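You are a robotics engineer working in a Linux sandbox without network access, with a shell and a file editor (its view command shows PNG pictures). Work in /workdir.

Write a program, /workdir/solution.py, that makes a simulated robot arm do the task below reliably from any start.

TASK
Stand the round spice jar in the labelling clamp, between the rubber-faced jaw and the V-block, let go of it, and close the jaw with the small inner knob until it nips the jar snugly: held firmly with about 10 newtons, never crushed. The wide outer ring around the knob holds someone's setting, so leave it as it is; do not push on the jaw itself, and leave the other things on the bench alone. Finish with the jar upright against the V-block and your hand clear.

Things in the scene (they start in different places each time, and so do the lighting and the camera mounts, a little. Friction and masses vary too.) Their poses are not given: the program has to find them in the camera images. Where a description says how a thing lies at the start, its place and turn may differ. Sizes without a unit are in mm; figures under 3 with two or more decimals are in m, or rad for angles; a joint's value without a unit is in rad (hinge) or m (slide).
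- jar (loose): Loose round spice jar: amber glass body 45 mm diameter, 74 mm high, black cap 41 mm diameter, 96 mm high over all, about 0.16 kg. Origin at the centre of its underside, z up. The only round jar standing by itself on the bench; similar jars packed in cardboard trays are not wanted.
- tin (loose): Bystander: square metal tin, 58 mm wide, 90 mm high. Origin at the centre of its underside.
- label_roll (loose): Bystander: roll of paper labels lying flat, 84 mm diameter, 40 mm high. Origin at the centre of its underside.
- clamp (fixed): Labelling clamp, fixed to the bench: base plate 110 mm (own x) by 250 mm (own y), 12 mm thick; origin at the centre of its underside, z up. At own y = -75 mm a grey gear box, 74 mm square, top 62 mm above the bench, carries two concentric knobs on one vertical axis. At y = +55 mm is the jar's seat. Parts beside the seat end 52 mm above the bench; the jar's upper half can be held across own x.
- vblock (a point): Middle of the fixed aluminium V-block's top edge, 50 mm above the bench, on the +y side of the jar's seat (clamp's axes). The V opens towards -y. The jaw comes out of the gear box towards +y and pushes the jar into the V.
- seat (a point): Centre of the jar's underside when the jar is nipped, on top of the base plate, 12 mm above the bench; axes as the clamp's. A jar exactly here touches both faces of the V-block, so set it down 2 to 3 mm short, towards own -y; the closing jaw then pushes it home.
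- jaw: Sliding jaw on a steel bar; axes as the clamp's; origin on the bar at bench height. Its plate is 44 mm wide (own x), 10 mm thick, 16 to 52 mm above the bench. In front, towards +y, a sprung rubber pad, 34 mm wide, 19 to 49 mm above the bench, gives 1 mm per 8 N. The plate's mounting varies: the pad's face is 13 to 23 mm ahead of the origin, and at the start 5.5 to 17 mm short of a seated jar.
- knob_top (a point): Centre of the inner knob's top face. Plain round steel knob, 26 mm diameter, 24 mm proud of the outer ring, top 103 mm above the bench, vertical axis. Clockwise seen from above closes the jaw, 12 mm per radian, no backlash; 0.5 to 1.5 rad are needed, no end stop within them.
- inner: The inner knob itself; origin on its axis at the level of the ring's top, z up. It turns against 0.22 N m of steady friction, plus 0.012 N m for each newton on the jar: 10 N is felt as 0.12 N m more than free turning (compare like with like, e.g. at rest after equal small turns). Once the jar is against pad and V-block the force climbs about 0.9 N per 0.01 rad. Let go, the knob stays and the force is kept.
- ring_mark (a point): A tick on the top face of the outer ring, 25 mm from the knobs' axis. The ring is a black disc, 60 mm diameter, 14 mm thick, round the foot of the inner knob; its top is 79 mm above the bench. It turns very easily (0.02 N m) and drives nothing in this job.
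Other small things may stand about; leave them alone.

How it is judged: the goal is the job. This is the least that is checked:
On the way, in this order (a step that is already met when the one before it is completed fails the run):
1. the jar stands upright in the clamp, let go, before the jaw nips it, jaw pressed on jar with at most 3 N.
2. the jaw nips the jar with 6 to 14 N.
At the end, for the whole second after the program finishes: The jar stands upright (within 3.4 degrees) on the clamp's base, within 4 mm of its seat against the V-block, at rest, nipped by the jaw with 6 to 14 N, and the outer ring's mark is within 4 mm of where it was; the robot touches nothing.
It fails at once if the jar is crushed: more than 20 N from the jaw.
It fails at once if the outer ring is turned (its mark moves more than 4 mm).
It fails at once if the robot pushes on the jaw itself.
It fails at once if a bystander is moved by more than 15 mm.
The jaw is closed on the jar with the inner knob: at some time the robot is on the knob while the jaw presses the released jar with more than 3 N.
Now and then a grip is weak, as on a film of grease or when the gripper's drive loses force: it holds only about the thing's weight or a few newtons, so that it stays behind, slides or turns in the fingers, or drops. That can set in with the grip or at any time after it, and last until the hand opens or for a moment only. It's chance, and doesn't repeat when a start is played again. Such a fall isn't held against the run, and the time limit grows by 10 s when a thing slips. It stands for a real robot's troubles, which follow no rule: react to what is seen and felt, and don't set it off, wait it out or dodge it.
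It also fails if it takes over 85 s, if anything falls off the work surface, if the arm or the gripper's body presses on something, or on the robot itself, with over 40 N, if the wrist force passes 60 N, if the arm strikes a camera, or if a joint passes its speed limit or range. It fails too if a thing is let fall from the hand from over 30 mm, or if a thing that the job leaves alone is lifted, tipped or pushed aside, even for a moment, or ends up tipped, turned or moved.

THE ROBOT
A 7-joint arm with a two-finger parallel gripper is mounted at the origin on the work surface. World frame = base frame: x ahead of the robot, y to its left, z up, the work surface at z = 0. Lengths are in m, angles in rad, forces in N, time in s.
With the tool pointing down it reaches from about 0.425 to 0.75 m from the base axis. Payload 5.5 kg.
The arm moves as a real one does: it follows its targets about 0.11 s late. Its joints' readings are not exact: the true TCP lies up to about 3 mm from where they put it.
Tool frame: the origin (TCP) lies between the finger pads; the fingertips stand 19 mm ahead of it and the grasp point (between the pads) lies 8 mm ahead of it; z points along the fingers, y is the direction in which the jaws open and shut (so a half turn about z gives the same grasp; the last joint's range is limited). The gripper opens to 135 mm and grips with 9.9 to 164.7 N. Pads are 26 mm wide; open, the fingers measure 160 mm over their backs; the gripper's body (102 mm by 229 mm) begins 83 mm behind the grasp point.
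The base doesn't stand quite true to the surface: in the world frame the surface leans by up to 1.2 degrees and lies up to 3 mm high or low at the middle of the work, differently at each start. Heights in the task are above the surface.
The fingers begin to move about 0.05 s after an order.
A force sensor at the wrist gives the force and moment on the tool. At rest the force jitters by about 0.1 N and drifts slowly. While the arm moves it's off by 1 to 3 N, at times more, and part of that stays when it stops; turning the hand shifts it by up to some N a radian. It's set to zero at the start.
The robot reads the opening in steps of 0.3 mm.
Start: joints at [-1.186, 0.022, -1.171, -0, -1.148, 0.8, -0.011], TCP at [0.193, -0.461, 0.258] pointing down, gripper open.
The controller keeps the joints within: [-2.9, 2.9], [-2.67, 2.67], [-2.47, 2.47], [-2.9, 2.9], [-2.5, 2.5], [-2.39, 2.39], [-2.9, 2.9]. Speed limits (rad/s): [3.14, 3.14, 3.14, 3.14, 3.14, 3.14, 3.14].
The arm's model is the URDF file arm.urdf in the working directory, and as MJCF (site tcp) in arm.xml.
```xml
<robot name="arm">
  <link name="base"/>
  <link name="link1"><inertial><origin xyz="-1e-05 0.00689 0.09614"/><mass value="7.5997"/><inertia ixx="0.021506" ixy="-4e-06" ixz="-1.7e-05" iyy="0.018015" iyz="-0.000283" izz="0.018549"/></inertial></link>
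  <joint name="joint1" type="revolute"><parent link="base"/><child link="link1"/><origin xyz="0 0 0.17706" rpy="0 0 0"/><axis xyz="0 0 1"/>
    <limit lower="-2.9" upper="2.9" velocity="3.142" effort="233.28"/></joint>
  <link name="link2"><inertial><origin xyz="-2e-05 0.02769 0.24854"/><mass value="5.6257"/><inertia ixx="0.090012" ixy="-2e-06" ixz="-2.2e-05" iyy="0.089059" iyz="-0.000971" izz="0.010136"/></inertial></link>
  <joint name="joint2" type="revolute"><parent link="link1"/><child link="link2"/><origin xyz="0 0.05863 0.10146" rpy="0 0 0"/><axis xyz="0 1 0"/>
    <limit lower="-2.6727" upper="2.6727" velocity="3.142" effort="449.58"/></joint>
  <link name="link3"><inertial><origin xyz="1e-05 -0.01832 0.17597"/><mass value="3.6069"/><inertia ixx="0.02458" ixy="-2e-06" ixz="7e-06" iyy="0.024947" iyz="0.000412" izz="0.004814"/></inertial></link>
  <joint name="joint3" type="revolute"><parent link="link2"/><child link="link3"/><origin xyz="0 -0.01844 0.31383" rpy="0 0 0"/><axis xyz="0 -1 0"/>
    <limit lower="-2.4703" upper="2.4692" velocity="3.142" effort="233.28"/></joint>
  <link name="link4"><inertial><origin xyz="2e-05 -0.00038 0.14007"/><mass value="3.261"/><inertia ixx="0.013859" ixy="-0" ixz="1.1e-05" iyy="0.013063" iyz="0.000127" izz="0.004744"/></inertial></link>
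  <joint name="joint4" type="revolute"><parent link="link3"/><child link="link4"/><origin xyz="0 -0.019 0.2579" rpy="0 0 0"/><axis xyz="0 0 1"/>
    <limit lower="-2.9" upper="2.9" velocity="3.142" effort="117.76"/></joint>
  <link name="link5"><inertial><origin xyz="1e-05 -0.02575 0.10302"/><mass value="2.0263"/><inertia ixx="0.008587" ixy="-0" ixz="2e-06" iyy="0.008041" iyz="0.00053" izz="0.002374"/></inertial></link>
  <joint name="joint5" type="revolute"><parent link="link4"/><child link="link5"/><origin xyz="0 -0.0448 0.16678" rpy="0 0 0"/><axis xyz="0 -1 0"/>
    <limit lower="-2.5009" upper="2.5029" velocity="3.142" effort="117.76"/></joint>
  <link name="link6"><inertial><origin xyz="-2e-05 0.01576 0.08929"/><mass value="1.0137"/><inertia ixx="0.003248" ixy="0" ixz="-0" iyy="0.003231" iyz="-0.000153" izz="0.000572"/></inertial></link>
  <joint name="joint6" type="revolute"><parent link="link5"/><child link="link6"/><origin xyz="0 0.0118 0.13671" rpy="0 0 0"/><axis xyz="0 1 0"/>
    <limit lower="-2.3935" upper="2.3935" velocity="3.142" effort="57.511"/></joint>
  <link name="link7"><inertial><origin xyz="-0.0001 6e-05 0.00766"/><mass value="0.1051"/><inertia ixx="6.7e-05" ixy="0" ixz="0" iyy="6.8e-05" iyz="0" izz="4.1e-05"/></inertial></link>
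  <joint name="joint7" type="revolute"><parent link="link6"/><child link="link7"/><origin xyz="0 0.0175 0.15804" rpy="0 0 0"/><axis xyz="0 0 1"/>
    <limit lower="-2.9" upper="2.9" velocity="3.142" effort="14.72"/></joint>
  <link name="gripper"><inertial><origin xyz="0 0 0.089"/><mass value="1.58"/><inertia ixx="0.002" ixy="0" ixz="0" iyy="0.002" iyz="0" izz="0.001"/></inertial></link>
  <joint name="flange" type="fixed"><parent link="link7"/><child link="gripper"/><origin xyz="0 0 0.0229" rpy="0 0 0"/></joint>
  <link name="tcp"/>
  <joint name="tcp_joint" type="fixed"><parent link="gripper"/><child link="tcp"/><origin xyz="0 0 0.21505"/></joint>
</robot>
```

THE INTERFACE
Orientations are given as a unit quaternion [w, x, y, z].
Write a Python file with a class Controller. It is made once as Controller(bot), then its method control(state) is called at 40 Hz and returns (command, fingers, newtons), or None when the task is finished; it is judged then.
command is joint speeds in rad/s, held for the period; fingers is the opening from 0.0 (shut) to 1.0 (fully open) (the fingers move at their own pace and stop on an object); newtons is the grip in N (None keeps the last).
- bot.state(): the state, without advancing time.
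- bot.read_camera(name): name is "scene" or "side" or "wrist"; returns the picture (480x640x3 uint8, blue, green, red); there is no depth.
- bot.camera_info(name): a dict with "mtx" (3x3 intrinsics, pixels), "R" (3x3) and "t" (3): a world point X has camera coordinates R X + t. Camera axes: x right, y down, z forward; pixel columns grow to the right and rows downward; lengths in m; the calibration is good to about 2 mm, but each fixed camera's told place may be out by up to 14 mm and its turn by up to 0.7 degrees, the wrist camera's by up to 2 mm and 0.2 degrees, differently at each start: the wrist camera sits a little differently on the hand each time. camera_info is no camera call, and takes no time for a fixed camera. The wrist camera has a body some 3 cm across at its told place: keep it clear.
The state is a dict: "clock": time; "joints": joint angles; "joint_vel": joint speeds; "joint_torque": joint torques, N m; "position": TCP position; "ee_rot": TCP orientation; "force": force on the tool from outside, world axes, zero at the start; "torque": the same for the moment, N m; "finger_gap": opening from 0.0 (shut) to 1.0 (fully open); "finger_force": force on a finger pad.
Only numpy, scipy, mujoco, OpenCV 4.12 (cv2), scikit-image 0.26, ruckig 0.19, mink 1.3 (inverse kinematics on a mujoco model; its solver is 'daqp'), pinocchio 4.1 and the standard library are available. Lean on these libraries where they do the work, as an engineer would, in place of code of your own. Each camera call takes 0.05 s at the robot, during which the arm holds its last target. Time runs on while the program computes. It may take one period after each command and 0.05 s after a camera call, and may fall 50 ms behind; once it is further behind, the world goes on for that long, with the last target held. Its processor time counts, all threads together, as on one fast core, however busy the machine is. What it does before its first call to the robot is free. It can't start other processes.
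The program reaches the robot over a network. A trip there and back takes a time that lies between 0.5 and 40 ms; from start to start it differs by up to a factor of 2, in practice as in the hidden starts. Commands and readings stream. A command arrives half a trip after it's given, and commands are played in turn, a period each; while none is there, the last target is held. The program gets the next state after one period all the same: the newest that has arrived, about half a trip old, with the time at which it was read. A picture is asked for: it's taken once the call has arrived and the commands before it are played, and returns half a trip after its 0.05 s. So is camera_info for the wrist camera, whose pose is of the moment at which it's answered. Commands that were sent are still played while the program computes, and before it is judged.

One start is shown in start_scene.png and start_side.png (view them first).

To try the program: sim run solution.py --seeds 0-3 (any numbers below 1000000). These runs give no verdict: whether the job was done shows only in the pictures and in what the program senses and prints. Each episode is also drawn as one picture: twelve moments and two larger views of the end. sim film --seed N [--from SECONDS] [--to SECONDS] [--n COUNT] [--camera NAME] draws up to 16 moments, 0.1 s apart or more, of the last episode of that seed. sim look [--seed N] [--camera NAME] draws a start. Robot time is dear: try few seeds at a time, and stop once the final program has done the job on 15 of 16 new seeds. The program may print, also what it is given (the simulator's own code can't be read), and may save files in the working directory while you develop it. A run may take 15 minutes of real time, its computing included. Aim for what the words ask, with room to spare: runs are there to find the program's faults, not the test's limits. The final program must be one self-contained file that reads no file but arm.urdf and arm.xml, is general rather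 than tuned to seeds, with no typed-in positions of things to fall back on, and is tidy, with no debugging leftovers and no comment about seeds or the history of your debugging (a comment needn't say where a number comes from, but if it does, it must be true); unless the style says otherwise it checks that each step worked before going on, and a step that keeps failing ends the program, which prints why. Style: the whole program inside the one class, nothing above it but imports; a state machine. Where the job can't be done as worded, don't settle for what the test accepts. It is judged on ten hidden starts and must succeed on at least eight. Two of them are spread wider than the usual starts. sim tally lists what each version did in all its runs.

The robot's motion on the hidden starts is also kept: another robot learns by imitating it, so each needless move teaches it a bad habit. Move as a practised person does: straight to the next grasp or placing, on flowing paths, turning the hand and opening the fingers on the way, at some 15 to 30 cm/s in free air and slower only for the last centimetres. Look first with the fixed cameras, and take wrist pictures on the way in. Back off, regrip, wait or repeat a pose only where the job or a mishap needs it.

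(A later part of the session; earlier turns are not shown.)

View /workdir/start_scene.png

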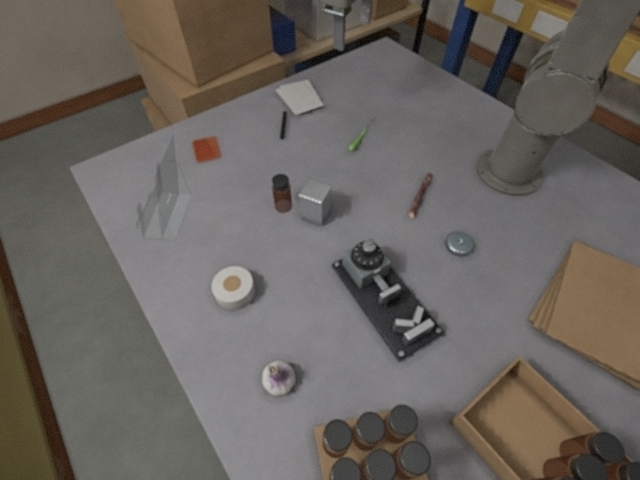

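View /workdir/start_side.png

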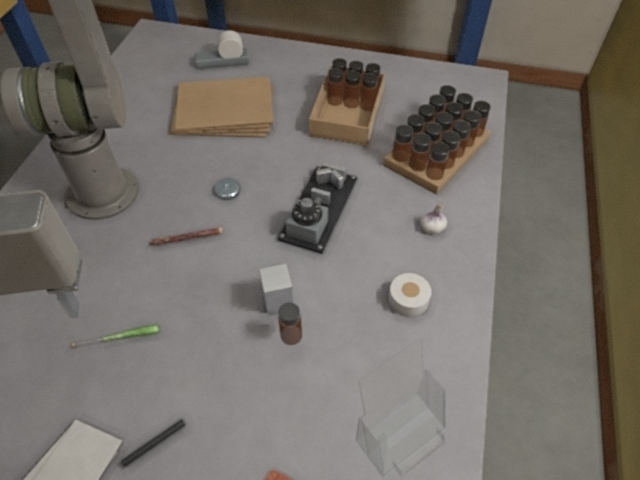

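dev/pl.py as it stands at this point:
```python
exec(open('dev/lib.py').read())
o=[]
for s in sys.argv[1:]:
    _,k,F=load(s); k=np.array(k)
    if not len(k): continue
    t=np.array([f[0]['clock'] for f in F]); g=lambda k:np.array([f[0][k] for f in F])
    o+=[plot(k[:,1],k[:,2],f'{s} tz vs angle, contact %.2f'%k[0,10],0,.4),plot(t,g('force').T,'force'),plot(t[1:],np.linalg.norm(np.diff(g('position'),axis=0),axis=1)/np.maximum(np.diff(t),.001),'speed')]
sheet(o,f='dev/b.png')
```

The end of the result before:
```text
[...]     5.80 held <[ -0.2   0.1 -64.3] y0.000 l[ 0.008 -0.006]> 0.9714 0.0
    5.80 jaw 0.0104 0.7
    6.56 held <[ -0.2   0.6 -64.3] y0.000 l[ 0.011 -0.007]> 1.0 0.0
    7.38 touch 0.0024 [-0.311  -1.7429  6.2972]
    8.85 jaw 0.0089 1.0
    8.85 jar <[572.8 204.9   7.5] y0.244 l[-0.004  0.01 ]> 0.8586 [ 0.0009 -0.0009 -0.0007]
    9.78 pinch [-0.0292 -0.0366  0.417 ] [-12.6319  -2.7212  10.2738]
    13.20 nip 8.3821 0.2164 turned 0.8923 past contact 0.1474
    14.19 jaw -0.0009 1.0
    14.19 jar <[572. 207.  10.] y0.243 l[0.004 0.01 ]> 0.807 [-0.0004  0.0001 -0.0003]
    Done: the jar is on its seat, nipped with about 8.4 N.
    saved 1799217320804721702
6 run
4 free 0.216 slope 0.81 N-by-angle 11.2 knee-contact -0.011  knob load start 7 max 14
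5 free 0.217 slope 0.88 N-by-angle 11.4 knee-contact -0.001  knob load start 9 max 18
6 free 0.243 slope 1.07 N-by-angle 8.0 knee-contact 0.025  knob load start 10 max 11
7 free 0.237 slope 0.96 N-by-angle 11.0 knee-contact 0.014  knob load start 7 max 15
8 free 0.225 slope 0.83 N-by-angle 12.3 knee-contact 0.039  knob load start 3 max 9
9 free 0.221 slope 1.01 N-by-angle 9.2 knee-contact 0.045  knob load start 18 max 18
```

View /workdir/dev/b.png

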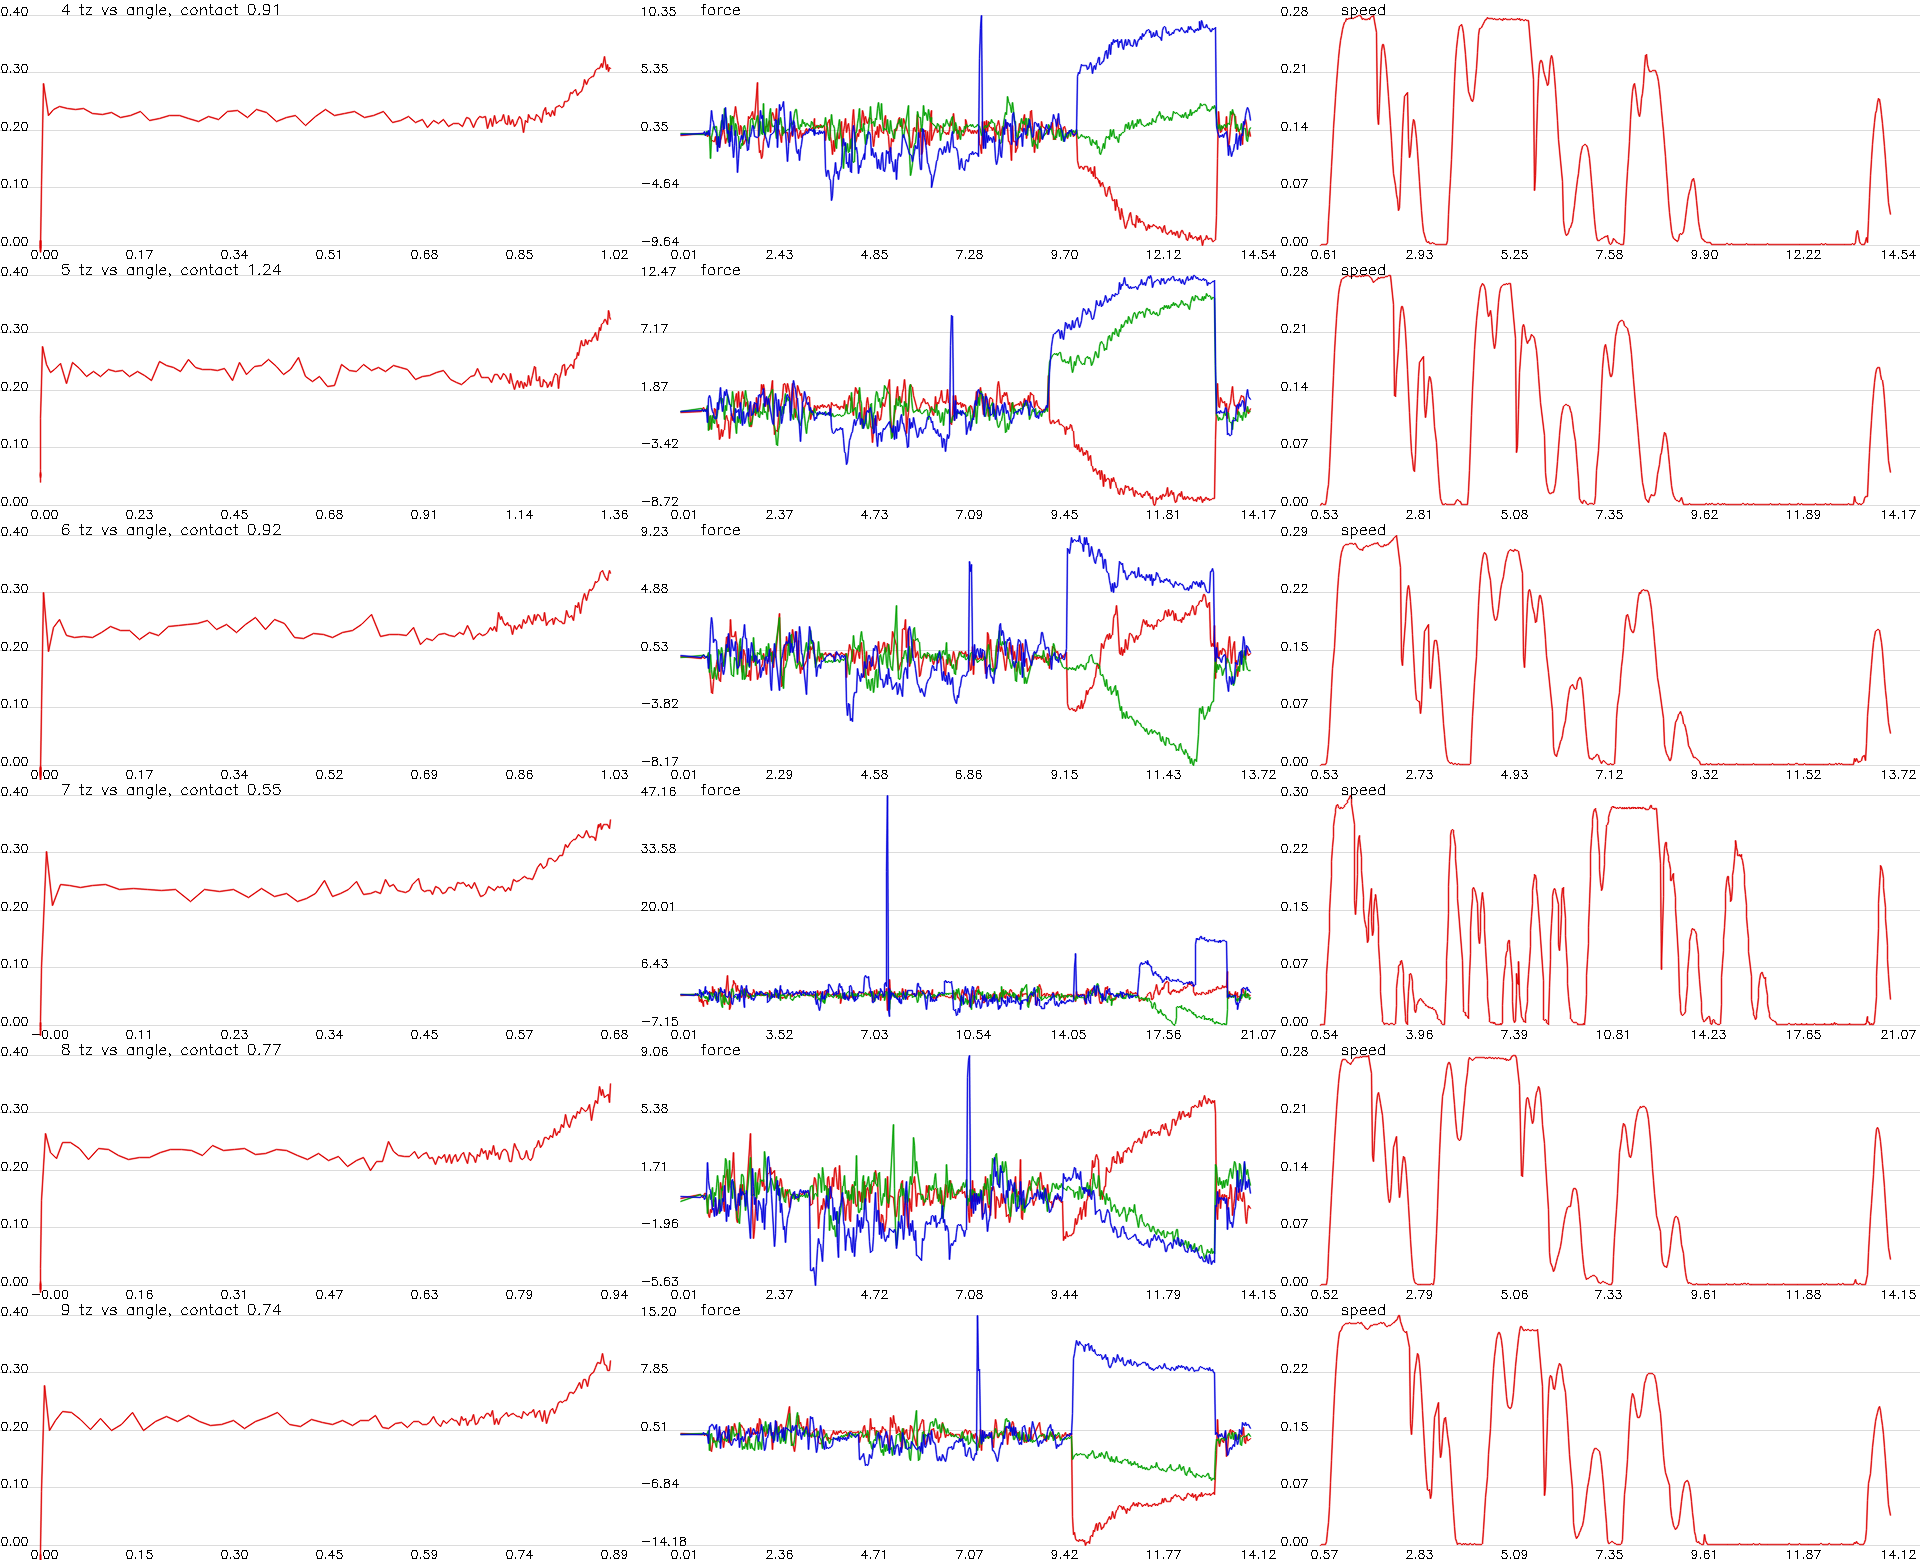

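```bash
cd /workdir; cat > dev/t3.py <<'E'
exec(open('dev/lib.py').read())
np.set_printoptions(precision=1)
for s in sys.argv[1:]:
    N,k,F=load(s); C=[n for n in N if n[0]=='clamp']; h=[n for n in N if n[0]=='held'][-1]; held=np.linalg.inv(h[6])@h[7][0][1]
    c.clamp=C[-3][7][0][1]; f=[f for f in F if f[0]['clock']>h[1] and f[2]>.05][0]; H=c.hand_pose(f[0])
    e=[f for f in F if f[0]['clock']>h[1] and c.off_seat(c.hand_pose(f[0])@held)[2]<.038][0]
    a=c.off_seat(H@held); b=c.off_seat(C[-2][7][0][1]@c.pose(c.SEAT)); en=c.off_seat(c.hand_pose(e[0])@held); p=c.off_seat(h[7][0][1])
    c.clamp=C[-2][7][0][1]; j=c.off_seat([n for n in N if n[0]=='jar'][-2][7][0][1])
    print(s,'at picture',p*1e3,'entry',en*1e3,'at touch',a*1e3,'seat later',b*1e3,'jar seen',j*1e3)
E
python3 dev/t3.py 4 5 6 7 8 9; python3 - <<'E'
exec(open('/workdir/dev/lib.py').read())
for f in load(7)[2]:
    st=f[0]
    if 3.0<st['clock']<3.55 or 6.8<st['clock']<7.75: print('%.2f z%.1f Fz%.1f gap%.1f ff%.1f'%(st['clock'],st['position'][2]*1e3,st['force'][2],st['finger_gap']*135,st['finger_force']),end=' | ')
E
```

```text
4 at picture [ 1.1 -4.1 63. ] entry [ 0.6 -2.7 37.2] at touch [ 0.6 -2.5 -0.2] seat later [1.3 0.4 1.1] jar seen [ 0.6 -1.6  0.5]
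5 at picture [ 1.4 -4.1 65.8] entry [ 0.6 -2.4 36.8] at touch [ 0.3 -2.9  2.2] seat later [ 1.8 -0.   0.7] jar seen [ 0.8 -1.8 -1.1]
6 at picture [ 0.4 -1.7 61.9] entry [-0.7 -1.9 37.7] at touch [ 0.8 -2.1  0.4] seat later [0.4 0.1 1.3] jar seen [ 1.5 -1.5  1.1]
7 at picture [ 1.9 -4.2 64.1] entry [ 1.1 -2.7 36.3] at touch [ 1.  -3.2 -0.2] seat later [0.5 0.5 0.3] jar seen [ 2.2 -2.3  0.9]
8 at picture [ 1.6 -3.  64.7] entry [-0.2 -1.5 36.1] at touch [ 0.8 -2.9 -0.5] seat later [ 1.8 -0.6  0.2] jar seen [ 1.2 -1.2  0.5]
9 at picture [ 0.2 -2.4 61.9] entry [ 0.5 -2.4 36.5] at touch [ 0.3 -2.7  2.4] seat later [ 1.4 -1.1  0.5] jar seen [ 0.9 -0.9 -0.7]
3.01 z60.5 Fz0.8 gap44.6 ff25.0 | 3.03 z60.5 Fz0.5 gap44.6 ff25.0 | 3.06 z60.4 Fz0.5 gap44.6 ff25.0 | 3.08 z60.4 Fz0.1 gap44.6 ff25.0 | 3.11 z60.4 Fz0.3 gap44.6 ff25.0 | 3.13 z60.4 Fz0.0 gap44.6 ff25.0 | 3.16 z60.5 Fz0.1 gap44.6 ff10.4 | 3.18 z60.4 Fz0.1 gap44.6 ff5.8 | 3.21 z60.5 Fz0.2 gap44.9 ff4.8 | 3.23 z60.4 Fz0.1 gap44.9 ff4.5 | 3.26 z60.5 Fz-1.9 gap44.9 ff4.3 | 3.28 z61.0 Fz-1.6 gap44.9 ff4.3 | 3.31 z62.0 Fz-1.5 gap44.9 ff4.3 | 3.33 z63.4 Fz-1.4 gap44.9 ff4.3 | 3.36 z65.1 Fz-0.6 gap44.9 ff4.3 | 3.38 z67.0 Fz0.1 gap44.9 ff4.3 | 3.41 z68.9 Fz0.5 gap44.9 ff4.3 | 3.43 z70.8 Fz-0.7 gap44.9 ff4.3 | 3.46 z72.8 Fz-0.5 gap44.6 ff4.3 | 3.48 z74.9 Fz-0.7 gap44.6 ff4.3 | 3.51 z76.8 Fz0.7 gap44.6 ff4.3 | 3.53 z78.4 Fz1.4 gap44.6 ff4.3 | 6.81 z61.2 Fz0.5 gap45.5 ff0.0 | 6.83 z61.1 Fz4.1 gap44.6 ff25.5 | 6.86 z61.2 Fz4.7 gap44.6 ff25.0 | 6.88 z61.1 Fz4.2 gap44.6 ff25.0 | 6.91 z61.1 Fz4.0 gap44.6 ff25.0 | 6.93 z61.2 Fz4.1 gap44.6 ff25.0 | 6.96 z61.2 Fz4.1 gap44.6 ff25.0 | 6.98 z61.2 Fz4.3 gap44.6 ff25.0 | 7.01 z61.1 Fz2.0 gap44.6 ff25.0 | 7.03 z61.1 Fz1.1 gap44.6 ff10.4 | 7.06 z61.1 Fz0.4 gap44.6 ff6.6 | 7.08 z61.1 Fz0.7 gap44.9 ff5.6 | 7.11 z61.2 Fz-1.2 gap44.9 ff5.3 | 7.13 z61.7 Fz-1.8 gap44.9 ff5.2 | 7.16 z62.7 Fz-1.8 gap44.9 ff5.2 | 7.18 z64.3 Fz-1.3 gap44.9 ff5.1 | 7.21 z66.2 Fz-1.0 gap44.9 ff5.1 | 7.23 z68.3 Fz0.1 gap44.6 ff5.1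 | 7.26 z70.6 Fz-0.4 gap44.6 ff5.1 | 7.28 z72.9 Fz-0.6 gap44.6 ff5.1 | 7.31 z75.4 Fz-0.3 gap44.6 ff5.1 | 7.33 z78.1 Fz-1.1 gap44.6 ff5.1 | 7.36 z80.9 Fz-0.4 gap44.6 ff5.1 | 7.38 z83.4 Fz0.2 gap44.3 ff5.1 | 7.41 z85.7 Fz0.7 gap44.0 ff4.9 | 7.43 z87.5 Fz1.4 gap40.7 ff5.4 | 7.46 z88.8 Fz0.8 gap40.7 ff5.0 | 7.48 z89.6 Fz0.8 gap40.7 ff5.1 | 7.51 z89.7 Fz0.7 gap40.7 ff5.1 | 7.53 z89.7 Fz-0.3 gap40.7 ff5.1 | 7.56 z89.7 Fz-0.2 gap40.7 ff5.1 | 7.58 z89.6 Fz2.3 gap40.7 ff5.1 | 7.61 z88.9 Fz2.8 gap40.7 ff5.1 | 7.63 z87.4 Fz1.9 gap40.7 ff5.5 | 7.66 z86.1 Fz29.0 gap42.2 ff14.2 | 7.68 z84.8 Fz47.2 gap44.3 ff25.4 | 7.71 z82.8 Fz-3.5 gap45.8 ff0.3 | 7.73 z81.9 Fz-5.0 gap45.5 ff0.0 |
```

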